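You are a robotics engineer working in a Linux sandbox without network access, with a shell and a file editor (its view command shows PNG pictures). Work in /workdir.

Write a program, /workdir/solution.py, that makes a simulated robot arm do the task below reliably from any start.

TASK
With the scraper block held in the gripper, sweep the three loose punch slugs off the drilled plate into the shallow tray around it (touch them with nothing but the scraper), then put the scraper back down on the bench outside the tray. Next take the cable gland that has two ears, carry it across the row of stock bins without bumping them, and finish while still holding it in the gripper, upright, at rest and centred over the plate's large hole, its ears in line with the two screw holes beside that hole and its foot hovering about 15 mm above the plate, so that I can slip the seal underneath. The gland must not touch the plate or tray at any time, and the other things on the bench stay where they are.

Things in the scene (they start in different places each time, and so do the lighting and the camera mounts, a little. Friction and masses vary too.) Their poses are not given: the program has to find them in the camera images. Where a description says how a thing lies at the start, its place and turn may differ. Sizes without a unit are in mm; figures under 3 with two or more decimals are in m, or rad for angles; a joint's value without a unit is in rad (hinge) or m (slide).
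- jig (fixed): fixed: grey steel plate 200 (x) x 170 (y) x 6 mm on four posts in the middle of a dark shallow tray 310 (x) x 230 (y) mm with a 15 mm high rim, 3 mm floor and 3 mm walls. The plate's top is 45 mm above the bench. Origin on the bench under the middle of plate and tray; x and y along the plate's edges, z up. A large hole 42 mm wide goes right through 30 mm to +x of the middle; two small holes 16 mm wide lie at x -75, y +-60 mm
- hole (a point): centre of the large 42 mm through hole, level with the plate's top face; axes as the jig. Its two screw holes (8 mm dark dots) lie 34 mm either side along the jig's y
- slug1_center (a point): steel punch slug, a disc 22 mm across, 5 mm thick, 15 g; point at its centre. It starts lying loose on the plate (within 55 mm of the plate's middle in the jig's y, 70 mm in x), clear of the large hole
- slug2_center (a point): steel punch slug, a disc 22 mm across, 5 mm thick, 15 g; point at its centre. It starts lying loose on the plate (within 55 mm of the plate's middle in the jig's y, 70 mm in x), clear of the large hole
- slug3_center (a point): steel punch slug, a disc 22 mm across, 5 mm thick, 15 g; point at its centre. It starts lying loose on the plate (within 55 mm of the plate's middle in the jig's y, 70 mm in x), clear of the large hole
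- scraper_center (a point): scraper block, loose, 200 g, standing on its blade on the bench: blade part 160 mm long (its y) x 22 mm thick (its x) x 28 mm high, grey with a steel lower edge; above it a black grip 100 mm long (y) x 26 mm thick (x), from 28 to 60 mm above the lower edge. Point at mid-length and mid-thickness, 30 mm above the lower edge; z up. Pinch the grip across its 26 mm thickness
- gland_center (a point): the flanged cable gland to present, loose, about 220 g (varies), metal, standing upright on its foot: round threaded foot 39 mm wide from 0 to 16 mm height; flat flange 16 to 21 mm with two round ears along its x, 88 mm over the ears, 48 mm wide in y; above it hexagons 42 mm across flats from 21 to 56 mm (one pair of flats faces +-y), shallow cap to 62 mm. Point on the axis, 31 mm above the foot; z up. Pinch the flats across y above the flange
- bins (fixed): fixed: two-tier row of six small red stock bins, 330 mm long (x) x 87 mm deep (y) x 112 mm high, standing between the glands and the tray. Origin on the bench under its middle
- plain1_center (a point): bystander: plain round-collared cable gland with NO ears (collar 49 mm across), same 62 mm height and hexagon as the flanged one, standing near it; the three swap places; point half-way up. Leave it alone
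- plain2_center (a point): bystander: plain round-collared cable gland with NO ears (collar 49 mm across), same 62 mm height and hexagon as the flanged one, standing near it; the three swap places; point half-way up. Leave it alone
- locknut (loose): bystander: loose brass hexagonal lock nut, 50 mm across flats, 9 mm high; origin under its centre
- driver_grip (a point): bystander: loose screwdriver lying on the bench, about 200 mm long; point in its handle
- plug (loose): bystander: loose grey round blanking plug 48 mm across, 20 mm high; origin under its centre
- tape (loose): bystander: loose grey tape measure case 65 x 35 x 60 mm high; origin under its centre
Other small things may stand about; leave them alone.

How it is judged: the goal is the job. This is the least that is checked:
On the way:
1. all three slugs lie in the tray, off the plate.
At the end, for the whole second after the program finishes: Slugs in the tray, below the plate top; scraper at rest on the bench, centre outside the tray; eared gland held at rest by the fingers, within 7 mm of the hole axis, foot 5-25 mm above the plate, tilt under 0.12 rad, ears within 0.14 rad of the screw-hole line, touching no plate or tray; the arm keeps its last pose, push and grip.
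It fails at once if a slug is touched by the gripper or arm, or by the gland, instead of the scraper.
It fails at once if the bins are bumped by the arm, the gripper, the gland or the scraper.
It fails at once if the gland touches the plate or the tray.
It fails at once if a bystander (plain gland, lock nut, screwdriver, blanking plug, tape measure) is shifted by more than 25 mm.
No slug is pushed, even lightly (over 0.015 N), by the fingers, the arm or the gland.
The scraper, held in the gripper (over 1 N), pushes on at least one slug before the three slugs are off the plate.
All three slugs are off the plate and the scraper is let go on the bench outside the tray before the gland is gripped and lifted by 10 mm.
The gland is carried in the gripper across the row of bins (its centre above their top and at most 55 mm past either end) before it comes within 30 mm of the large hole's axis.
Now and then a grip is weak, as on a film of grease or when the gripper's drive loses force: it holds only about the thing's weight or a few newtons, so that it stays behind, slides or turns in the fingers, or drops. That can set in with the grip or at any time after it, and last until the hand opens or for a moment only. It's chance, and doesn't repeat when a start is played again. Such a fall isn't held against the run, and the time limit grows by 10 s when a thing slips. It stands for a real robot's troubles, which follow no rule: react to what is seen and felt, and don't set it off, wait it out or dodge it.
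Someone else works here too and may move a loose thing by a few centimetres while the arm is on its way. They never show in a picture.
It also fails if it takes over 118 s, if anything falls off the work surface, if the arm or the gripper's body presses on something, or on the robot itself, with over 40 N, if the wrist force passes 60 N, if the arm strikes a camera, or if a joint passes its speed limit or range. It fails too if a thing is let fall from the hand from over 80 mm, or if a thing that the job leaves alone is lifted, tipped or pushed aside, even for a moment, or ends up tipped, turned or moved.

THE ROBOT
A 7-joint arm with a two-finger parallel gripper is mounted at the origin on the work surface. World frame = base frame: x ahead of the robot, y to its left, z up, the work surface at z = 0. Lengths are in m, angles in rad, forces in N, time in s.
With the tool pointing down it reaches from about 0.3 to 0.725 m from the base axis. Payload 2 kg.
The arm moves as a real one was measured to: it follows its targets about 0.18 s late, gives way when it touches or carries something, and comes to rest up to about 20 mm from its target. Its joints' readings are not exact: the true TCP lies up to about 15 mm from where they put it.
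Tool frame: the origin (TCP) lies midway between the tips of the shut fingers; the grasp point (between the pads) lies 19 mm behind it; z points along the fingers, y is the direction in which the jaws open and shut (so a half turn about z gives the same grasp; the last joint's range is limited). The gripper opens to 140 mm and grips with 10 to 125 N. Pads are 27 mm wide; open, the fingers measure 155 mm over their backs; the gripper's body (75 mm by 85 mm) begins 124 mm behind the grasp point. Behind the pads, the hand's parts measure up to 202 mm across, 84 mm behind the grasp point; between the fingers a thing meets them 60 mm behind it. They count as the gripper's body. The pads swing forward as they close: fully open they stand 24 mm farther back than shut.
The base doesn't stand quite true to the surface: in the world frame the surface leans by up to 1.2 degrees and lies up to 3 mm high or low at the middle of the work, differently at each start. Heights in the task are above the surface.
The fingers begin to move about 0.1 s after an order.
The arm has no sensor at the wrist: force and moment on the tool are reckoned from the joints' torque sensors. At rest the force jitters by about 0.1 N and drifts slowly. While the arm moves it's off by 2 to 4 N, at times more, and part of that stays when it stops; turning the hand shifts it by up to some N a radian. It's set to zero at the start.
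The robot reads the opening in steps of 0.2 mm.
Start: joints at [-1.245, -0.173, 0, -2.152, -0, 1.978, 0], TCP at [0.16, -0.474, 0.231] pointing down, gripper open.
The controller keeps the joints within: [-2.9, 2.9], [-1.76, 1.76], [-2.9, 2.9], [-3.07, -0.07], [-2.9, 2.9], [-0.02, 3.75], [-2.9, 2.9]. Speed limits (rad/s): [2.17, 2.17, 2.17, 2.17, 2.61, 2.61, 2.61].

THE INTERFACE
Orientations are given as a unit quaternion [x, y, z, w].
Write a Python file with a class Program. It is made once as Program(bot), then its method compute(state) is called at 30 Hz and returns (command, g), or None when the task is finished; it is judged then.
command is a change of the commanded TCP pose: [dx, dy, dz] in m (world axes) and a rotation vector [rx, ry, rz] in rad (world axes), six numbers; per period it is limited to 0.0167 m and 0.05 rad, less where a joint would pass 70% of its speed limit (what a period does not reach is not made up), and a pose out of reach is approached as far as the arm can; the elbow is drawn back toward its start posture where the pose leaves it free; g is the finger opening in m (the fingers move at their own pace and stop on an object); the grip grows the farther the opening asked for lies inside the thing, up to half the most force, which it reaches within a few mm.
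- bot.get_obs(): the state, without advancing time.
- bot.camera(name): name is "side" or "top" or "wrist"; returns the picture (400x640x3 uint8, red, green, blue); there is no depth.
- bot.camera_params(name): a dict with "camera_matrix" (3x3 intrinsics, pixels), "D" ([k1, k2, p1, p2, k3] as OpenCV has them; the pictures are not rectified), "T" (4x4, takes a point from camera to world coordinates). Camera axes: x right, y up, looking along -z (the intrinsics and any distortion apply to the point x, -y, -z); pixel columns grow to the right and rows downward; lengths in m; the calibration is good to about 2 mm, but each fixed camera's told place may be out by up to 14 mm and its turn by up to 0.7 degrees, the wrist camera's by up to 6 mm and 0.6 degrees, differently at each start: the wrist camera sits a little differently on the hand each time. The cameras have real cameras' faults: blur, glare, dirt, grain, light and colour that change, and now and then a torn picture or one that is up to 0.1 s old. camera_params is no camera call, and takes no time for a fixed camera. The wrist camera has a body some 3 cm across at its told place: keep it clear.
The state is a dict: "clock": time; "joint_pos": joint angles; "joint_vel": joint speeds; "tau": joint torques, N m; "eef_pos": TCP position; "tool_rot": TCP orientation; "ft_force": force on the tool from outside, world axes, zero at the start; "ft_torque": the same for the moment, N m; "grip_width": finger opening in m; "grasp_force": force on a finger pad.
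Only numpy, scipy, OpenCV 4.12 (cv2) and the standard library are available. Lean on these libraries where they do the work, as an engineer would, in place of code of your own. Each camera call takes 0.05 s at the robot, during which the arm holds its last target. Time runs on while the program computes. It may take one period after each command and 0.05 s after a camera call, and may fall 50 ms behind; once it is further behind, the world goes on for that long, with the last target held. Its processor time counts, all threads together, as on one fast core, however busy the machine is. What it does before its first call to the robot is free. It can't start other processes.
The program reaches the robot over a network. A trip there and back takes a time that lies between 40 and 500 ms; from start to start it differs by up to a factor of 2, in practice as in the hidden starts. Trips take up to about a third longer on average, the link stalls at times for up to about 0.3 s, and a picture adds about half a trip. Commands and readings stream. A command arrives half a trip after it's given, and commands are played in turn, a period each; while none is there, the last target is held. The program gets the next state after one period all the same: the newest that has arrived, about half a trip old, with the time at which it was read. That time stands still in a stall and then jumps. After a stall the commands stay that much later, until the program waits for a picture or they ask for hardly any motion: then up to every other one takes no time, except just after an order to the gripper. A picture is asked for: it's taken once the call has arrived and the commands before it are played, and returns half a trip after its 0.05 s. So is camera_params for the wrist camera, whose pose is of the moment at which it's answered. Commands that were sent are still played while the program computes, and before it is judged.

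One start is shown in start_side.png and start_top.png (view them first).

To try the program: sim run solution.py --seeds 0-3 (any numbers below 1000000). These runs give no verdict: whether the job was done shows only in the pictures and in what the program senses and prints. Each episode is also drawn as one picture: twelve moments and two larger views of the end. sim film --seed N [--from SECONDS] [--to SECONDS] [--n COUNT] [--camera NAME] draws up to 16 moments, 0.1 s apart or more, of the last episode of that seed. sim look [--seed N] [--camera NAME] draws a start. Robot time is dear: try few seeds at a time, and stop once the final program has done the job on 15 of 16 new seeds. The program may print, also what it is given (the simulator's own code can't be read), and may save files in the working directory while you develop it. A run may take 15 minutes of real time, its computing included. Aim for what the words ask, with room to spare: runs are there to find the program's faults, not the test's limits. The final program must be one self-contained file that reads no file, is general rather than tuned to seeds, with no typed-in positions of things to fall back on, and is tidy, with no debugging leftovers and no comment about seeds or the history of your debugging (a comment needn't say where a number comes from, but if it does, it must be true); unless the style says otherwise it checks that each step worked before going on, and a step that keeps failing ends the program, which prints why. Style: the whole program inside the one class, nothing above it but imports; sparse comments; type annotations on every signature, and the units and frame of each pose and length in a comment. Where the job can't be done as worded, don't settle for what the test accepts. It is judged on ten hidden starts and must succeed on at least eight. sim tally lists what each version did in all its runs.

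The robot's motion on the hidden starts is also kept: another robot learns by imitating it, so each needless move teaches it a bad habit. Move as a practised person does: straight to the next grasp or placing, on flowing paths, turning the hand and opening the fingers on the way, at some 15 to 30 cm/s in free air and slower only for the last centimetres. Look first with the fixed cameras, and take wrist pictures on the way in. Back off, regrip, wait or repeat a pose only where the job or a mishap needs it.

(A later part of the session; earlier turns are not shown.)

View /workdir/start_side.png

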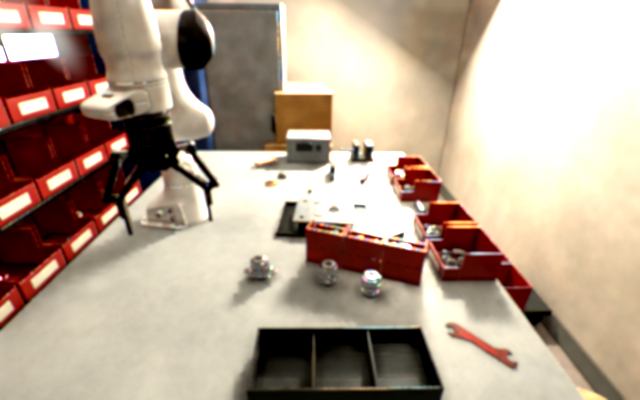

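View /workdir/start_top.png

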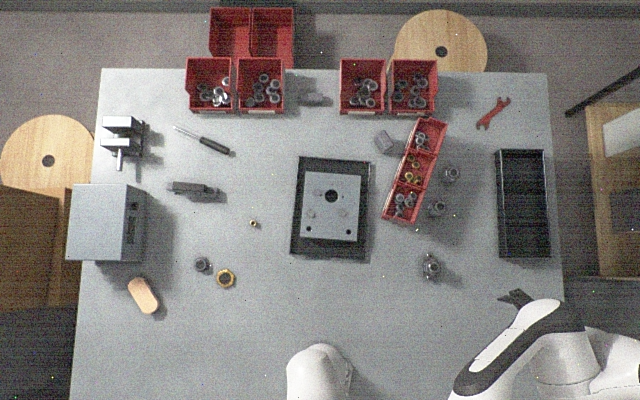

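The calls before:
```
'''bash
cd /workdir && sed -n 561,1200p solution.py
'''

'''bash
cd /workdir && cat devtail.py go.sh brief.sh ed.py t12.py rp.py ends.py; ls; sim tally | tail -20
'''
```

```text
    # Pictures

    def picture(self, name: str) -> ndarray:
        asked = self.bot.get_obs()["clock"]
        rgb = self.bot.camera(name)
        self.state = self.bot.get_obs()
        self.trips.append(min((self.state["clock"] - asked - 0.05) / 1.5, 0.7))
        return rgb

    def top_view(self, thorough: bool) -> Record:
        shots = [self.picture("top")]
        view = self.make_view(shots[0], self.top_params, self.top_eye, [])
        if not thorough and view.noise < 3.5:
            return view
        shots += [self.picture("top") for _ in range(2)]
        return self.make_view(np.median(shots, axis=0).astype(np.uint8), self.top_params, self.top_eye, [])

    def wrist_view(self) -> Steps:
        yield from self.pause(0.4)
        rgb = self.picture("wrist")
        tool = self.tool()
        self.want = self.stance(tool, self.want[5])
        self.bias = self.want - self.sent
        self.history.extend([self.sent] * 60)
        blockers = [self.solid(self.apply(tool, part)) for part in self.hand_parts(self.state["grip_width"])]
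        return self.make_view(rgb, self.wrist_params, tool @ self.mount, blockers)

    def calibrate_wrist(self) -> bool:
        view = self.make_view(self.picture("wrist"), self.wrist_params, self.mount, [])
        y, z = self.state["grip_width"] / 2, self.tip_depth(self.state["grip_width"])  # m, tool frame
        outline = np.array([(0.0135, y, z - 0.04), (0.0135, y, z), (-0.0135, y, z), (-0.0135, y + 0.0075, z),
                            (-0.0135, y + 0.0075, z - 0.04)])
        pads = Record(solids=[], edges=np.vstack([self.edge(a, b, 0.0015, -side) for side in (-1, 1)
                                                  for a, b in zip(outline[:-1] * (1, side, 1), outline[1:] * (1, side, 1))]))
        pose = self.anneal(view, pads, np.eye(4), np.array([0.004, 0.004, 0.003, 0, 0, 0]), 6, 250)
        pose, score = self.refine(view, pads, pose, np.eye(4), np.array([0.005, 0.005, 0.004, 0.005, 0.005, 0.005]))
        if score < 0.35 or np.linalg.norm(pose[:3, 3]) > 0.015:
            return False
        self.mount = np.linalg.inv(pose) @ self.mount
        return True

    # Finding things

    def survey(self, view: Record) -> bool:
        middle, reach = self.frame(0.51), (0.27, 0.50)  # m, world: the part of the bench the arm works on
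        half_turn = np.arange(0, np.pi, np.pi / 36)

        def reachable(points: ndarray) -> ndarray:
            return np.abs(np.hypot(points[:, 0], points[:, 1]) - 0.54) < 0.28

        starts = self.candidates(view, self.models["jig"], middle, reach, 0.006, half_turn, 2, reachable)
        jig, jig_score = self.fit_flat(view, "jig", [p @ self.frame(yaw=a) for p in starts for a in (0, np.pi)])[0]
        red = self.redness(view)
        bins, bins_score = self.fit_bins(red, self.candidates(red, self.models["bins"], middle, reach, 0.008, half_turn, 3, reachable))
        if jig_score < 0.6 or bins_score < 0.3:
            return False

        def by_bins(points: ndarray) -> ndarray:
            return (reachable(points) & ~self.in_box(points, jig, 0.16, 0.12) & ~self.in_box(points, bins, 0.175, 0.055)
                    & self.in_box(points, bins, 0.35, 0.42))

        self.home_side = -np.sign((np.linalg.inv(jig) @ bins)[1, 3])  # along the jig's y, away from the bins

        def tray_side(points: ndarray) -> ndarray:
            return ((self.apply(np.linalg.inv(jig), points)[:, 1] * self.home_side > 0) & reachable(points)
                    & (np.hypot(points[:, 0], points[:, 1]) < 0.75) & ~self.in_box(points, jig, 0.18, 0.14))

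        starts = self.candidates(view, self.models["scraper"], middle, reach, 0.003, half_turn, 10, tray_side)
        scrapers = self.rank_scrapers(view, self.fit_flat(view, "scraper", starts))
        caps = self.fit_flat(view, "cap", self.candidates(view, self.models["cap"], middle, reach, 0.002, np.zeros(1), 6, by_bins))
        glands = [self.fit_ears(view, cap) for cap, score in caps[:4] if score > 0.25]
        if not scrapers or not glands:
            return False
        self.bystanders = [pose for pose, _ in sorted(glands, key=lambda g: -g[1])]
        self.guesses = {"scraper": scrapers, "gland": list(self.bystanders)}
        self.jig, self.top_jig, self.bins = jig, jig.copy(), bins
        return True

    def rank_scrapers(self, view: Record, fits: list[tuple[ndarray, float]]) -> list[ndarray]:
        # The scraper is grey, even on top and within reach, and its edges stop at its ends.
        model = self.models["scraper"]
        tint = view.rgb / (view.rgb.sum(2, keepdims=True, dtype=np.float32) + 30)
        tint = cv2.blur(tint[..., 0] - tint[..., 2], (5, 5))
        tint = np.abs(tint - np.median(tint))
        back = np.array([(x, y, 0.06) for x in (-0.006, 0, 0.006) for y in np.linspace(-0.042, 0.042, 15)])
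        around = self.loop(self.rectangle(0.035, 0.1), 0.02, 0.006)[:, :3]
        merit = []
        for pose, score in fits:
            top, bench = (self.sample(view.image, self.project(view, pose[None], p)) for p in (back, around))
            colour = np.percentile(self.sample(tint, self.project(view, pose[None], model.edges[:, :3])), 90)
            beyond = max(0, self.agreement(view, model.beyond, pose[None])[0])
            merit.append(score - 0.2 * beyond - 1.2 * colour - 0.9 * top.std() / (np.percentile(bench, 75) + 1)
                         - 2 * max(0, np.hypot(*pose[:2, 3]) - 0.71))
        ranked = []
        for k in np.argsort(merit)[::-1]:
            if all(np.linalg.norm(fits[k][0][:2, 3] - p[:2, 3]) > 0.06 for p in ranked):
                ranked.append(fits[k][0])
        return ranked

    def place_top_finds(self) -> None:
        # The jig, seen by both cameras, gives the top camera's error.
        shift = self.level(self.jig) @ np.linalg.inv(self.level(self.top_jig))
        self.shift_top_finds(shift)
        self.top_jig = self.jig.copy()
        self.lean[:3, :3] = (self.jig @ np.linalg.inv(self.level(self.jig)))[:3, :3]
        self.set_pitch()

    def shift_top_finds(self, shift: ndarray) -> None:
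        self.bins = shift @ self.bins
        self.bystanders = [shift @ pose for pose in self.bystanders]
        self.guesses["gland"] = [shift @ pose for pose in self.guesses["gland"]]

    def fit_flat(self, view: Record, name: str, starts: list[ndarray]) -> list[tuple[ndarray, float]]:
        model = self.models[name]
        spread, sigma = np.array([0.002, 0.002, 0, 0, 0, 0.04]), np.array([0.02, 0.02, 1e-4, 1e-4, 1e-4, 0.2])
        fits = [self.refine(view, model, self.anneal(view, model, p, spread, 3, 50), p, sigma, (1.5, 1)) for p in starts]
        return sorted(fits, key=lambda f: -f[1])

    def fit_free(self, view: Record, name: str, start: ndarray, turn: float = 0.03) -> tuple[ndarray, float]:
        model = self.models[name]
        pose = self.anneal(view, model, start, np.array([0.002, 0.002, 0, 0, 0, turn]), 5, 150, depth=0.01)
        return self.refine(view, model, pose, self.level(pose), np.array([0.02, 0.02, 0.02, 0.012, 0.012, 0.1]))

    def match_ends(self, view: Record, pose: ndarray, expected: ndarray) -> tuple[ndarray, float]:
        # Only the scraper's cross edges tell its distance and its place along its length.
        # The surest is the far end of the dark grip, seen against the lighter blade.
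        model = self.models["scraper"]
        ray = self.sight_line(view, model, pose)
        along, depth = np.meshgrid(np.arange(-0.024, 0.024, 0.0006), np.arange(-0.03, 0.033, 0.002))
        shift = along[..., None] * np.eye(6)[1] + (depth[..., None] + (expected[2, 3] - pose[2, 3]) / ray[2]) * ray
        poses = pose @ self.twist(shift.reshape(-1, 6))
        score = -40 * depth ** 2
        for y, weight in zip(np.unique(model.ends[:, 1])[::-1 if ray[1] < 0 else 1], (0.15, 0.43, 0.21, 0.21)):
            edges = model.ends[model.ends[:, 1] == y]
            edges[:, 6] = -1 if weight > 0.4 else 0
            match = self.agreement(view, edges, poses).reshape(depth.shape).clip(-0.1, 0.9)
            score += weight * (0.8 * ndimage.maximum_filter1d(match, 3) + 0.2 * match)
        return poses[np.argmax(score)], float(score.max())

    def fit_scraper(self, view: Record, start: ndarray) -> tuple[ndarray, float]:
        model = self.models["scraper"]
        pose, ends = self.match_ends(view, self.anneal(view, model, start, np.array([0.0015, 0.001, 0, 0, 0, 0.025])), start)
        pose, _ = self.refine(view, model, pose, pose, np.array([0.01, 0.003, 0.003, 0.005, 0.005, 0.1]))
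        sides = self.agreement(view, self.visible(view, Record(edges=model.sides, solids=[]), pose), pose[None])[0]
        return pose, min(ends, sides + 0.15) + 0.2 * (ends + sides)

    @staticmethod
    def sight_line(view: Record, model: Record, pose: ndarray) -> ndarray:
        ray = (np.linalg.inv(pose) @ view.eye)[:3, 3] - model.edges[:, :3].mean(0)
        return np.r_[ray / np.linalg.norm(ray), 0, 0, 0]

    def fit_ears(self, view: Record, cap: ndarray) -> tuple[ndarray, float]:
        ears = self.models["ears"]
        turns = [cap @ self.frame(yaw=a) for a in np.arange(0, np.pi, np.pi / 24)]
        scores = np.array([self.agreement(view, self.visible(view, ears, p), p[None])[0] for p in turns])
        peaks = [k for k in np.argsort(-scores) if scores[k] >= max(scores[k - 1], scores[(k + 1) % len(turns)])]
        poses = [pose for pose, _ in self.fit_flat(view, "gland", [turns[k] for k in peaks[:3]])]
        return max(((p, self.agreement(view, self.visible(view, ears, p), p[None])[0]) for p in poses), key=lambda f: f[1])

    def fit_bins(self, red: Record, starts: list[ndarray]) -> tuple[ndarray, float]:
        corners = self.models["bins"].corners
        fits = []
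        for pose in starts:
            hull = corners[ConvexHull(self.project(red, pose, corners)).vertices[::-1]]
            model = Record(solids=[], edges=np.vstack([self.edge(a, b, 0.008, 1) for a, b in zip(hull, np.roll(hull, -1, 0))]))
            start = self.anneal(red, model, pose, np.array([0.008, 0.012, 0, 0, 0, 0.04]))
            fits.append(self.refine(red, model, start, start, np.array([0.02, 0.02, 1e-4, 1e-4, 1e-4, 0.2])))
        return max(fits, key=lambda f: f[1])

    def find_scraper(self, view: Record, guess: ndarray, wide: bool) -> ndarray | None:
        reach, turn = (0.2, np.pi / 2) if wide else (0.09, 0.6)
        starts = self.candidates(view, self.models["scraper"], self.level(guess), (reach, reach), 0.0025,
                                 np.arange(-turn, turn, 0.06), 8 if wide else 4)
        pose, score = max((self.fit_scraper(view, p) for p in starts), key=lambda f: f[1])
        if score < 0.55:
            return None
        self.guesses["scraper"][0] = self.level(pose)
        return self.level(pose)

    def find_gland(self, view: Record, guess: ndarray, wide: bool) -> ndarray | None:
        def outside_bins(points: ndarray) -> ndarray:
            return self.bins_gap(points) > 0

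        reach = 0.24 if wide else 0.15
        starts = self.candidates(view, self.models["cap"], self.level(guess), (reach, reach), 0.0015, np.zeros(1), 4, outside_bins)
        fits = []
        for cap, score in self.fit_flat(view, "cap", starts):
            if score > 0.3:
                pose, _ = self.fit_free(view, "gland", self.fit_ears(view, cap)[0], 0.06)
                fits.append((pose, self.agreement(view, self.visible(view, self.models["ears"], pose), pose[None])[0]))
        fits.sort(key=lambda f: -f[1])
        if not fits or fits[0][1] < 0.3:
            return None
        # Glands that stand where the top camera saw them tell what is left of its error.
        seen = [self.level(pose) for pose, _ in fits]
        shifts = [s[:2, 3] - g[:2, 3] for s in seen for g in self.bystanders if np.linalg.norm(s[:2, 3] - g[:2, 3]) < 0.018]
        if shifts:
            self.shift_top_finds(self.frame(*np.mean(shifts, axis=0)))
        self.bystanders = seen[1:] + [g for g in self.bystanders if all(np.linalg.norm(s[:2, 3] - g[:2, 3]) > 0.05 for s in seen)]
        self.guesses["gland"][0] = seen[0]
        return seen[0]

    def find_jig(self, view: Record) -> bool:
        held = self.tool() @ self.in_hand
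        view.blockers = view.blockers + [self.solid(self.apply(held, part)) for part in self.models[self.held].bulk]
        for z in (0, 0.014, -0.014):
            guess = self.frame(z=z) @ self.jig
            start = self.candidates(view, self.models["jig"], guess, (0.05, 0.05), 0.003, np.arange(-0.06, 0.061, 0.03), 1)[0]
            pose, score = self.fit_free(view, "jig", start, 0.015)
            if score > 0.6:
                self.jig = pose
                return True
        return False

    def find_held(self, view: Record) -> bool:
        model, tool = self.models[self.held], self.tool()
        across = np.abs(self.in_hand[1, :3])  # the pinch axis in the thing's frame
        free = np.sqrt((1 - across ** 2).clip(0))
        expected = tool @ self.in_hand
        pose = self.anneal(view, model, expected, np.r_[0.0005 + 0.002 * free, 0, 0, 0])
        if self.held == "scraper":
            pose, _ = self.match_ends(view, pose, expected)
        pose, score = self.refine(view, model, pose, pose, np.r_[0.002 + 0.004 * free, 2e-4, 2e-4, 0.003])
        if self.held == "gland":
            slid = self.anneal(view, model, expected, np.r_[0.0005 + 0.008 * free, 0.12 * across], 7, 200)
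            slid, slid_score = self.refine(view, model, slid, slid, np.r_[0.002 + 0.004 * free, 0.002 + 0.1 * across])
            if slid_score > score + 0.1:
                pose, score = slid, slid_score
        shift = self.untwist(np.linalg.inv(tool @ self.seated) @ pose)
        if score < 0.33 or shift[2] < -0.016 or np.linalg.norm(shift[3:]) > 0.25:
            return False
        self.in_hand = np.linalg.inv(tool) @ pose
        return True

    def find_slugs(self, view: Record, threshold: float) -> list[ndarray]:
        # m, jig frame: x and y of each slug on the plate.
        model, plate = self.models["slug"], self.jig @ self.frame(z=self.PLATE[2])
        holes = [(x, y, r) for x, y, r in self.HOLES
                 if r != self.HOLES[1][2] or self.agreement(view, self.circle(x, y, 0, r, 24, -1), plate[None])[0] > 0.4]
        slugs = []
        for pose, _ in self.fit_flat(view, "slug", self.candidates(view, model, plate, self.PLATE[:2], 0.0015, np.zeros(1), 10)):
            local, edges = np.linalg.inv(plate) @ pose, self.visible(view, model, pose)
            rim = self.apply(local, edges[:, :3])[:, :2]
            plain = (np.abs(rim) < np.array(self.PLATE[:2]) - 0.003).all(1)
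            for x, y, r in holes:
                plain &= (np.hypot(*(rim - (x, y)).T) > r + 0.003) & (r < 0.005 or np.hypot(*(local[:2, 3] - (x, y))) > 0.011)
            if plain.sum() >= 14 and self.agreement(view, edges[plain], pose[None])[0] > threshold + 0.012 * (28 - plain.sum()):
                slugs.append(local[:2, 3])
< truncated lines 249-266 >
...matrix"]
        rgb = cv2.undistort(rgb, K, params["D"])
        view = Record(rgb=rgb, K=K, eye=eye, to_eye=np.linalg.inv(eye), blockers=blockers)
        return self.with_image(view, rgb.astype(np.float32).mean(axis=2))

    @staticmethod
    def with_image(view: Record, image: ndarray) -> Record:
        smooth = cv2.GaussianBlur(image, (0, 0), 0.7)
        grad = np.dstack([cv2.Scharr(smooth, -1, 1, 0), cv2.Scharr(smooth, -1, 0, 1)]) / 32
        grain = 2.0 * float(np.median(np.hypot(grad[::3, ::3, 0], grad[::3, ::3, 1])))
        noise = grain + np.clip(np.median(smooth[::3, ::3]) / 170, 0.25, 0.7)
        return Record(**{**vars(view), "image": smooth, "grad": grad, "grain": grain, "noise": noise})

    def redness(self, view: Record) -> Record:
        r, g, b = cv2.split(cv2.GaussianBlur(view.rgb.astype(np.float32), (0, 0), 0.8))
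        red = ((r - np.maximum(g, b)) / (r + 20)).clip(0.05, 0.3) * 400
        return self.with_image(view, cv2.morphologyEx(red, cv2.MORPH_CLOSE, np.ones((3, 3))))

    def project(self, view: Record, pose: ndarray, points: ndarray) -> ndarray:
        p = self.apply(view.to_eye @ pose, points)
        return p[..., :2] / p[..., 2:] * np.diag(view.K)[:2] + view.K[:2, 2]

    @staticmethod
    def sample(image: ndarray, pixels: ndarray) -> ndarray:
        return cv2.remap(image, pixels.astype(np.float32), None, cv2.INTER_LINEAR)

    @staticmethod
    def shadowed(points: ndarray, eye: ndarray, solids: list[ndarray]) -> ndarray:
        hit = np.zeros(len(points), bool)
        for planes in solids:
            outside = points @ planes[:, :3].T + planes[:, 3] + 3e-4
            rate = (eye - points) @ planes[:, :3].T + 1e-12
            t = -outside / rate
            hit |= np.where(rate < 0, t, 0).max(1).clip(0) < np.where(rate > 0, t, 1).min(1).clip(None, 1)
        return hit

    def in_sight(self, view: Record, points: ndarray) -> ndarray:
        uv = self.project(view, np.eye(4), points)
        inside = ((uv > 4) & (uv < np.array(view.image.shape[::-1]) - 5)).all(1)
        return inside & ~self.shadowed(points, view.eye[:3, 3], view.blockers)

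    def visible(self, view: Record, model: Record, pose: ndarray) -> ndarray:
        points = model.edges[:, :3]
        eye = (np.linalg.inv(pose) @ view.eye)[:3, 3]
        return model.edges[self.in_sight(view, self.apply(pose, points)) & ~self.shadowed(points, eye, model.solids)]

    def trace(self, view: Record, edges: ndarray, pose: ndarray) -> tuple[ndarray, ndarray]:
        uv = self.project(view, pose, edges[:, :3])
        along = self.project(view, pose, edges[:, :3] + 1e-4 * edges[:, 3:6]) - uv
        along /= np.sqrt((along * along).sum(-1, keepdims=True)) + 1e-12
        return uv, along[..., ::-1] * (1, -1)

    def agreement(self, view: Record, edges: ndarray, poses: ndarray) -> ndarray:
        if len(edges) < 5:
            return np.zeros(len(poses))
        uv, normal = self.trace(view, edges, poses)
        grad = self.sample(view.grad, uv)
        across, power = (grad * normal).sum(-1), (grad * grad).sum(-1)
        match = np.where(across * edges[:, 6] < 0, -power / 2, 2 * across ** 2 - power)
        return (match / (power + view.noise ** 2 + 0.5 * view.noise * np.sqrt(power))).mean(-1)

    def candidates(self, view: Record, model: Record, centre: ndarray, reach: tuple[float, float], cell: float,
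                   yaws: ndarray, count: int, allowed: Callable[[ndarray], ndarray] | None = None) -> list[ndarray]:
        # Correlates each level outline with the edge directions in the picture rectified to its height.
        top = model.top
        pad = np.linalg.norm(top[:, :2], axis=1).max() + 2 * cell
        xs, ys = (np.arange(-r - pad, r + pad, cell) for r in reach)
        grid = np.dstack([*np.meshgrid(xs, ys, indexing="ij"), np.zeros((len(xs), len(ys)))])
        step = cell * view.K[0, 0] / (view.to_eye @ centre)[2, 3]
        image = cv2.GaussianBlur(view.image, (0, 0), max(0.3, 0.4 * step))
        signed = bool(top[:, 6].all())
        shape = [fft.next_fast_len(n) for n in grid.shape[:2]]
        layers = []
        for z in np.unique(top[:, 2].round(4)):
            uv = self.project(view, centre @ self.frame(z=z), grid.reshape(-1, 3)).reshape(len(xs), len(ys), 2)
            gx, gy = np.gradient(self.sample(image, uv))
            g = (gx + 1j * gy).astype(np.complex64)
            g /= np.sqrt(np.abs(g) ** 2 + (view.noise * step) ** 2)
            layers.append((top[top[:, 2].round(4) == z], fft.fft2(ndimage.gaussian_filter(g if signed else g * g, 0.6), shape)))
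        best, best_yaw = np.full(grid.shape[:2], -np.inf), np.zeros(grid.shape[:2])
        for yaw in yaws:
            turn, product = np.exp(1j * yaw), 0
            for edges, spectrum in layers:
                at = (edges[:, 0] + 1j * edges[:, 1]) * turn / cell
                normal = 1j * (edges[:, 3] + 1j * edges[:, 4]) * turn
                kernel = np.zeros(shape, np.complex64)
                np.add.at(kernel, (at.real.round().astype(int), at.imag.round().astype(int)),
                          normal * edges[:, 6] if signed else normal ** 2)
                product = product + spectrum * fft.fft2(kernel).conj()
            score = fft.ifft2(product).real[:len(xs), :len(ys)]
            best_yaw[score > best] = yaw
            best = np.maximum(best, score)
        ok = (np.abs(grid[..., 0]) <= reach[0]) & (np.abs(grid[..., 1]) <= reach[1])
        if allowed is not None:
            ok &= allowed(self.apply(centre, grid.reshape(-1, 3))).reshape(ok.shape)
        best[~ok] = -np.inf
        i, j = np.nonzero(ok & (best == ndimage.maximum_filter(best, int(0.02 / cell) | 1)))
        order = np.argsort(-best[i, j])[:count]
        return [centre @ self.frame(xs[a], ys[b], 0, best_yaw[a, b]) for a, b in zip(i[order], j[order])]

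    def anneal(self, view: Record, model: Record, pose: ndarray, spread: ndarray, rounds: int = 4, n: int = 120,
               depth: float = 0.0) -> ndarray:
        edges = self.visible(view, model, pose)
        edges = edges[::1 + len(edges) // 130]
        ray = depth * self.sight_line(view, model, pose)
        mean, cov = np.zeros(6), np.diag(np.square(spread)) + np.outer(ray, ray)
        for _ in range(rounds):
            trials = self.rng.multivariate_normal(mean, cov, n)
            trials[0] = mean
            elite = trials[np.argsort(-self.agreement(view, edges, pose @ self.twist(trials)))[:n // 10]]
            mean, cov = elite[0], 0.7 * np.cov(elite.T) + 0.15 * cov
        return pose @ self.twist(mean)

    def refine(self, view: Record, model: Record, pose: ndarray, prior: ndarray, sigma: ndarray,
               ranges: tuple[float, ...] = (3, 2, 1.5, 1.5)) -> tuple[ndarray, float]:
        edges = self.visible(view, model, pose)
        if len(edges) < 8:
            return pose, 0.0
        for reach in ranges:
            uv, normal = self.trace(view, edges, pose)
            offsets = np.linspace(-reach - 0.5, reach + 0.5, 25)
            across = (self.sample(view.grad, uv[:, None] + offsets[:, None] * normal[:, None]) * normal[:, None]).sum(-1)
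            across = np.where(edges[:, 6:] == 0, np.abs(across), across * edges[:, 6:]).clip(0)
            peak = np.zeros(across.shape, bool)
            peak[:, 1:-1] = (across[:, 1:-1] >= across[:, :-2]) & (across[:, 1:-1] > across[:, 2:])
            k = (peak * across * np.exp(-0.5 * (offsets / reach) ** 2)).argmax(1)
            rows = np.arange(len(k))
            strength = (across * peak)[rows, k]
            near = (across - 0.6 * strength[:, None]).clip(0) * (np.abs(offsets - offsets[k, None]) < 1.3) + 1e-9
            miss = near @ offsets / near.sum(1)
            weight = strength ** 2 / (strength ** 2 + (2 * view.noise) ** 2) / (1 + (2.5 * miss / reach) ** 2) / 2
            nudged = self.project(view, pose @ self.twist(1e-5 * np.eye(6)), edges[:, :3])
            jac = ((nudged - uv) * normal).sum(-1).T / 1e-5
            drift = self.untwist(np.linalg.inv(prior) @ pose)
            info = 1 / np.square(sigma)
            pose = pose @ self.twist(np.linalg.solve(jac.T * weight @ jac + np.diag(info), jac.T * weight @ miss - info * drift))
        return pose, float(self.agreement(view, edges, pose[None])[0])

    # Geometry and shapes

    @staticmethod
    def frame(x: float = 0.0, y: float = 0.0, z: float = 0.0, yaw: float = 0.0) -> ndarray:
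        c, s = np.cos(yaw), np.sin(yaw)
        return np.array([[c, -s, 0, x], [s, c, 0, y], [0, 0, 1, z], [0, 0, 0, 1.0]])

    @staticmethod
    def twist(v: ndarray) -> ndarray:
        out = np.zeros(v.shape[:-1] + (4, 4))
        out[..., :3, :3] = Rotation.from_rotvec(v[..., 3:]).as_matrix()
        out[..., :3, 3] = v[..., :3]
        out[..., 3, 3] = 1
        return out

    @staticmethod
    def untwist(pose: ndarray) -> ndarray:
        return np.r_[pose[:3, 3], Rotation.from_matrix(pose[:3, :3]).as_rotvec()]

    @staticmethod
    def apply(pose: ndarray, points: ndarray) -> ndarray:
        return points @ np.swapaxes(pose[..., :3, :3], -1, -2) + pose[..., None, :3, 3]

    @staticmethod
    def heading(pose: ndarray) -> float:
        return float(np.arctan2(pose[1, 0], pose[0, 0]))

    @staticmethod
    def azimuth(pose: ndarray) -> float:
        return float(np.arctan2(pose[1, 3], pose[0, 3]))

    @staticmethod
    def nearest(angle: float, near: float, period: float) -> float:
        return angle + period * round((near - angle) / period)

    def level(self, pose: ndarray) -> ndarray:
        return self.frame(*pose[:3, 3], self.heading(pose))

    def in_box(self, points: ndarray, pose: ndarray, hx: float, hy: float) -> ndarray:
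        return (np.abs(self.apply(np.linalg.inv(pose), points)[:, :2]) < (hx, hy)).all(1)

    @staticmethod
    def rectangle(hx: float, hy: float) -> ndarray:
        return np.array([[hx, hy], [-hx, hy], [-hx, -hy], [hx, -hy]])

    @staticmethod
    def polygon(radius: float, n: int, x: float = 0.0, y: float = 0.0) -> ndarray:
        a = np.arange(n) * 2 * np.pi / n
        return np.c_[x + radius * np.cos(a), y + radius * np.sin(a)]

    @staticmethod
    def prism(outline: ndarray, z0: float, z1: float) -> ndarray:
        return np.array([[x, y, z] for z in (z0, z1) for x, y in outline])

    @staticmethod
    def solid(corners: ndarray) -> ndarray:
        return np.unique(ConvexHull(corners).equations.round(7), axis=0)

    @staticmethod
    def edge(a: ndarray, b: ndarray, step: float, sign: int = 0) -> ndarray:
        # Rows of point, tangent, contrast sign (+1: brighter on the left, seen from above).
        length = np.linalg.norm(b - a)
        n = max(1, round(length / step))
        at = (np.arange(n)[:, None] + 0.5) / n
        return np.c_[a + at * (b - a), np.tile((b - a) / length, (n, 1)), np.full(n, sign)]

    def loop(self, outline: ndarray, z: float, step: float, sign: int = 0) -> ndarray:
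        p = np.c_[outline, np.full(len(outline), z)]
        return np.vstack([self.edge(a, b, step, sign) for a, b in zip(p, np.roll(p, -1, 0))])

    def circle(self, x: float, y: float, z: float, radius: float, n: int, sign: int = 0) -> ndarray:
        return self.loop(self.polygon(radius / np.cos(np.pi / n), n, x, y), z, 1.0, sign)

    def build_models(self) -> dict[str, Record]:
        # m, each in the thing's own frame.
        plate = self.rectangle(*self.PLATE[:2])
        plate_top = np.vstack([self.loop(plate, self.PLATE[2], 0.008, 1)] + [
            self.circle(x, y, self.PLATE[2], r, int(8 + 900 * r), -1) for x, y, r in self.HOLES])
        jig = Record(top=plate_top, edges=plate_top, solids=[])

        grip, blade = self.rectangle(0.013, 0.050), self.rectangle(0.011, 0.080)
        outlines = np.vstack([self.loop(self.rectangle(0.0125, 0.049), 0.059, 0.003), self.loop(blade, 0.028, 0.003)])
        outlines = outlines[(outlines[:, 2] > 0.05) | (np.abs(outlines[:, 1]) > 0.056)]
        ends = outlines[np.abs(outlines[:, 3]) > 0.5]
        sides = np.vstack([self.loop(grip, 0.028, 0.006), self.loop(blade, 0, 0.006)])
        sides = sides[np.abs(sides[:, 4]) > 0.5]
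        beyond = np.vstack([self.edge(np.array([x, y, z]), np.array([x, 1.4 * y, z]), 0.003)
                            for x in (-0.012, 0.012) for y in (-0.095, 0.095) for z in (0.028, 0.06)])
        scraper = Record(
            top=np.vstack([outlines, ends]), ends=ends, beyond=beyond, sides=outlines[(np.abs(outlines[:, 4]) > 0.5) & (outlines[:, 2] > 0.05)],
            bulk=[self.prism(grip, 0, 0.060), self.prism(self.rectangle(0.013, 0.082), 0, 0.028)],
            edges=np.vstack([outlines, ends, ends, sides]),
            solids=[self.solid(self.prism(grip, 0.028, 0.060)), self.solid(self.prism(blade, 0, 0.028))])

        hexagon, flange = self.polygon(0.021 / np.cos(np.pi / 6), 6), self.rectangle(0.028, 0.024)
        cap = np.vstack([self.circle(0, 0, 0.062, 0.0105, 28, -1), self.circle(0, 0, 0.062, 0.015, 28, 1)])
        head = np.vstack([cap, self.loop(hexagon, 0.056, 0.004)])
        ears = np.vstack([self.circle(x, 0, 0.021, r, n, sign)
                          for x in (-0.034, 0.034) for r, n, sign in ((0.010, 24, 0), (0.004, 12, -1))])
        ears = np.vstack([ears[np.abs(ears[:, 0]) > 0.028], self.loop(flange, 0.021, 0.003)])
        ears = ears[(np.abs(ears[:, 0]) > 0.0281) | (np.abs(ears[:, 1]) > 0.008) | (ears[:, 6] != 0)]
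        body = [self.solid(self.prism(hexagon, 0.021, 0.056)), self.solid(self.prism(self.polygon(0.015, 12), 0.056, 0.062))]
        gland = Record(top=cap, edges=np.vstack([head, ears]), solids=body,
                       bulk=[self.prism(self.rectangle(0.030, 0.026), 0, 0.062), self.prism(self.rectangle(0.046, 0.012), 0.016, 0.021)])

        row = self.rectangle(self.BINS[0] - 0.005, self.BINS[1])
        bins = Record(top=self.loop(row, self.BINS[2], 0.008, 1), corners=self.prism(row, 0, self.BINS[2]))
        slug, fallen = (self.circle(0, 0, 0.005, 0.011, 28, sign) for sign in (0, 1))
        return dict(jig=jig, scraper=scraper, gland=gland, bins=bins, cap=Record(top=cap, edges=cap, solids=[]),
                    ears=Record(top=ears, edges=ears, solids=body), slug=Record(top=slug, edges=slug, solids=[]),
                    fallen=Record(top=fallen, edges=fallen, solids=[]))

    @staticmethod
    def tip_depth(width: float) -> float:
        return -0.024 * (width / 0.14) ** 2

    def hand_parts(self, width: float) -> list[ndarray]:
        tip, y = self.tip_depth(width), width / 2
        parts = []
        for side in (-1, 1):
            pad = [(0.0135, y + dy, tip - dz) for dy in (0, 0.0075) for dz in (0, 0.066)]
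            link = [(0.019, y + 0.004, tip - 0.062), (0.014, y + 0.031, tip - 0.070), (0.014, y + 0.034, tip - 0.085),
                    (0.014, 0.060 + 0.15 * y, -0.16), (0.019, 0.012, -0.16)]
            for part in (pad, link):
                parts.append(np.array([(sx * px, side * py, pz) for px, py, pz in part for sx in (-1, 1)]))
        return parts
```

```text


import pickle as _pk, time as _tm, os as _os
_Base = Program
class Program(_Base):
    def __init__(s, bot):
        super().__init__(bot); s._log=[]; s._n=0
        s._dir='/workdir/d/run_%d_%d'%(_tm.time(),_os.getpid()); _os.makedirs(s._dir); print('DIR',s._dir)
        np.set_printoptions(precision=4,suppress=True,linewidth=200)
    def compute(s, st):
        try: r=super().compute(st)
        except Exception:
            import traceback; print(traceback.format_exc()); r=None
        s._log.append((st,s.want.copy(),s.sent.copy(),s.opening,s.held))
        if r is None or len(s._log)%30==0:
            with open(s._dir+'/log.pkl','ab') as f: _pk.dump(s._log,f)
            s._log=[]
        return r
    def picture(s,name):
        rgb=super().picture(name); s._n+=1
        keep={k:v for k,v in vars(s).items() if k not in('bot','script','models','_log','rng','history')}
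        _pk.dump((name,rgb,keep),open(s._dir+'/p%02d.pkl'%s._n,'wb'))
        return rgb
    def _p(s,*a): print('%.1f'%s.state['clock'],*a)
    def calibrate_wrist(s):
        m=s.mount; r=super().calibrate_wrist(); s._p('cal',r,s.untwist(m@np.linalg.inv(s.mount))); return r
    def refine(s,*a,**k):
        r=super().refine(*a,**k); s._sc=round(r[1],2); return r
    def find_scraper(s,v,g,w):
        r=super().find_scraper(v,g,w); s._p('scraper',None if r is None else (r[:3,3],s.untwist(np.linalg.inv(s.level(g))@r)[[0,1,5]],s.agreement(v,s.visible(v,s.models['scraper'],r),r[None])),'trips',np.round(s.trips,2)); return r
    def find_gland(s,v,g,w):
        r=super().find_gland(v,g,w); s._p('gland',None if r is None else (r[:3,3],s.untwist(np.linalg.inv(s.level(g))@r)[[0,1,5]],s.agreement(v,s.visible(v,s.models['ears'],r),r[None]),'room',[round(float(s.clearance(r@s.frame(yaw=a))),3) for a in (0,1.047,-1.047)])); return r
    def find_held(s,v):
        h=s.in_hand; r=super().find_held(v); s._p('held',r,round(s.agreement(v,s.visible(v,s.models[s.held],s.tool()@s.in_hand),(s.tool()@s.in_hand)[None])[0],2),s.untwist(np.linalg.inv(h)@s.in_hand)); return r
    def find_jig(s,v):
        j=s.jig; r=super().find_jig(v); s._p('jig',r,s._sc,s.untwist(np.linalg.inv(j)@s.jig))
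        if s.held=='gland': s._p('   FOOT',s.untwist(np.linalg.inv(s.jig@s.frame(.03,0,.045))@s.tool()@s.in_hand))
        return r
    def find_slugs(s,v,t):
        r=super().find_slugs(v,t); s._p('slugs',[(x*1e3).round().tolist() for x in r],'tray',s._c); return r
    def count_in_tray(s,v):
        s._c=super().count_in_tray(v); return s._c
    def land(s,route,contact,depth):
        yield from super().land(route,contact,depth); s._p('land',s.held,'dz %.4f'%(s.state['eef_pos'][2]-contact[2]),s.push().round(1))
    def grasp(s,name,pose,yaw,*a):
        r=yield from super().grasp(name,pose,yaw,*a); s._p('grasp',name,r,'err',s.error(),'w %.4f F %.1f'%(s.state['grip_width'],s.state['grasp_force'])); return r
    def job(s):
        yield from super().job()
        for _ in range(2): rgb=s.picture('wrist')
        tool=s.tool(); v=s.make_view(rgb,s.wrist_params,tool@s.mount,[s.solid(s.apply(tool,p)) for p in s.hand_parts(s.state['grip_width'])])
        print('AFTER'); s.find_held(v); s.find_jig(v)
cd /workdir; cat solution.py devtail.py ${2:-/dev/null} > dev.py; sim run dev.py --seeds $1 | tee last.txt; cat last.txt >> all.txt
grep -vE "DIR| cal | held True| jig True|drawn|AFTER" last.txt | sed -E 's/array|\(|\)//g; s/trips.*//; s/forces smoothed.*limit//' | cut -c1-200
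import re
class Ed:
    def __init__(s): s.t=open('/workdir/solution.py').read()
    def rep(s,a,b):
        assert s.t.count(a)==1,(s.t.count(a),a); s.t=s.t.replace(a,b)
    def fn(s,name,new):
        m=re.search(r'(    @staticmethod\n)?    def %s\(.*?\n(?=\n    (def |@|# )|\Z)'%name,s.t,re.S); assert m,name
        s.t=s.t[:m.start()]+(new.strip('\n')+'\n' if new else '')+s.t[m.end()+(0 if new else 1):]
    def save(s): open('/workdir/solution.py','w').write(s.t)
from rp import *
P=solution.Program(None)
d=pickle.load(open(sorted(glob.glob('d/s_*'))[0],'rb'));par=d['top_p']
fe=P.fit_ears;rows=[];RS=pickle.load(open('d/surveys.pkl','rb'));bad=[]
for sd in range(120):
    G=[]
    def f(v,c):
        r=fe(v,c);G.append(r);return r
    P.fit_ears=f
    v=P.make_view(cv2.imread(f'top/{sd}.png')[...,::-1].copy(),par,par['T']@P.DOWN,[]);P.survey(v)
    e=np.linalg.norm(P.guesses['scraper'][0][:2,3]-RS[sd].scrapers[0][0][:2,3])
    if e>.03:bad.append((sd,round(e,3)))
    G.sort(key=lambda g:-g[1]);rows.append((G[0][1]-(G[1][1] if len(G)>1 else 0),sd,G,v))
print('scraper differs',bad)
rows.sort(key=lambda r:r[0]);print([(r[1],round(float(r[0]),2)) for r in rows[:30]]);out=[]
for m,sd,G,v in rows[:21]:
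    t=[]
    for k in range(3):
        o=np.zeros((200,200,3),'u1')
        if k<len(G):
            u=P.project(v,G[k][0],np.array([[0,0,.03]]))[0].astype(int);o=cv2.resize(v.rgb[u[1]-20:u[1]+20,u[0]-20:u[0]+20,::-1],(200,200),interpolation=cv2.INTER_CUBIC)
            for q in P.project(v,G[k][0],np.array([[.034,0,.021],[-.034,0,.021]])):cv2.circle(o,tuple(((q-u+20.5)*5).astype(int)),2,(0,0,255),-1)
            cv2.putText(o,'%d %.2f'%(sd,G[k][1]),(2,14),0,.5,(0,255,0))
        t.append(o)
    out.append(np.hstack(t+[np.zeros((200,20,3),'u1')]))
cv2.imwrite('m.png',np.vstack([np.hstack(out[k:k+3]) for k in range(0,21,3)]))
from show import *
import solution
from collections import deque
np.set_printoptions(precision=4,suppress=True,linewidth=200)
def load(f):
    name,rgb,keep=pickle.load(open(f,'rb'));P=solution.Program(None);vars(P).update(keep)
    if name=='top': return P,P.make_view(rgb,P.top_params,P.top_eye,[])
    tool=P.tool()
    return P,P.make_view(rgb,P.wrist_params,tool@P.mount,[P.solid(P.apply(tool,x)) for x in P.hand_parts(P.state['grip_width'])])
def draw(P,v,items,k=3):
    o=cv2.resize(v.rgb[...,::-1],None,fx=k,fy=k,interpolation=cv2.INTER_CUBIC)
    o=(np.clip(o/np.percentile(o,97),0,1)**.8*255).astype('u1')
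    for m,pose,c in items:
        for u in P.project(v,pose,P.visible(v,P.models[m],pose)[:,:3]): cv2.circle(o,tuple(((u+.5)*k).astype(int)),1,c,-1)
    return o
import sys,re,cv2,numpy as np
F=re.findall(r'seed (\d+) drawn, picture: (\S+)',open('last.txt').read());o=[]
for s,f in F:
    im=cv2.imread(f)[675:];im=cv2.resize(im,None,fx=.75,fy=.75,interpolation=cv2.INTER_AREA);cv2.putText(im,s,(10,50),0,1,(0,255,0),2);o.append(im)
if len(o)%2:o.append(o[0]*0)
cv2.imwrite('m3.png',np.vstack([np.hstack(o[k:k+2]) for k in range(0,len(o),2)]))
all.txt
brief.sh
d
dev.py
devtail.py
ed.py
ends.py
go.sh
last.txt
m.png
m2.png
m3.png
pics
probe0.py
probe1.py
rp.py
show.py
solution.py
start_side.png
start_top.png
t10.py
t11.py
t12.py
t2.py
t3.py
t4.py
t5.py
t6.py
t7.py
t8.py
t9.py
top
touch.py
ttop.py
u.py
vis.py
version 1, probe0.py: 2 runs, on seeds 0-1; peak wrist force 0 N, highest fall 0 mm, largest shift of a thing to be left alone 0 mm
version 2, probe1.py: 1 runs, on seeds 1; peak wrist force 2 N, highest fall 0 mm, largest shift of a thing to be left alone 0 mm
version 3, dev.py: 1 runs, on seeds 1; peak wrist force 6 N, highest fall 0 mm, largest shift of a thing to be left alone 0 mm
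version 4, dev.py: 1 runs, on seeds 1; peak wrist force 6 N, highest fall 21 mm, largest shift of a thing to be left alone 0 mm
version 5, dev.py: 6 runs, on seeds 2-7; peak wrist force 25 N, highest fall 21 mm, largest shift of a thing to be left alone 0 mm
version 6, dev.py: 4 runs, on seeds 4,6-8; peak wrist force 19 N, highest fall 22 mm, largest shift of a thing to be left alone 0 mm
version 7, dev.py: 3 runs, on seeds 8-9,11; peak wrist force 14 N, highest fall 20 mm, largest shift of a thing to be left alone 0 mm
version 8, dev.py: 10 runs, on seeds 12-21; peak wrist force 18 N, highest fall 22 mm, largest shift of a thing to be left alone 0 mm
The program as it stands hasn't run.
```

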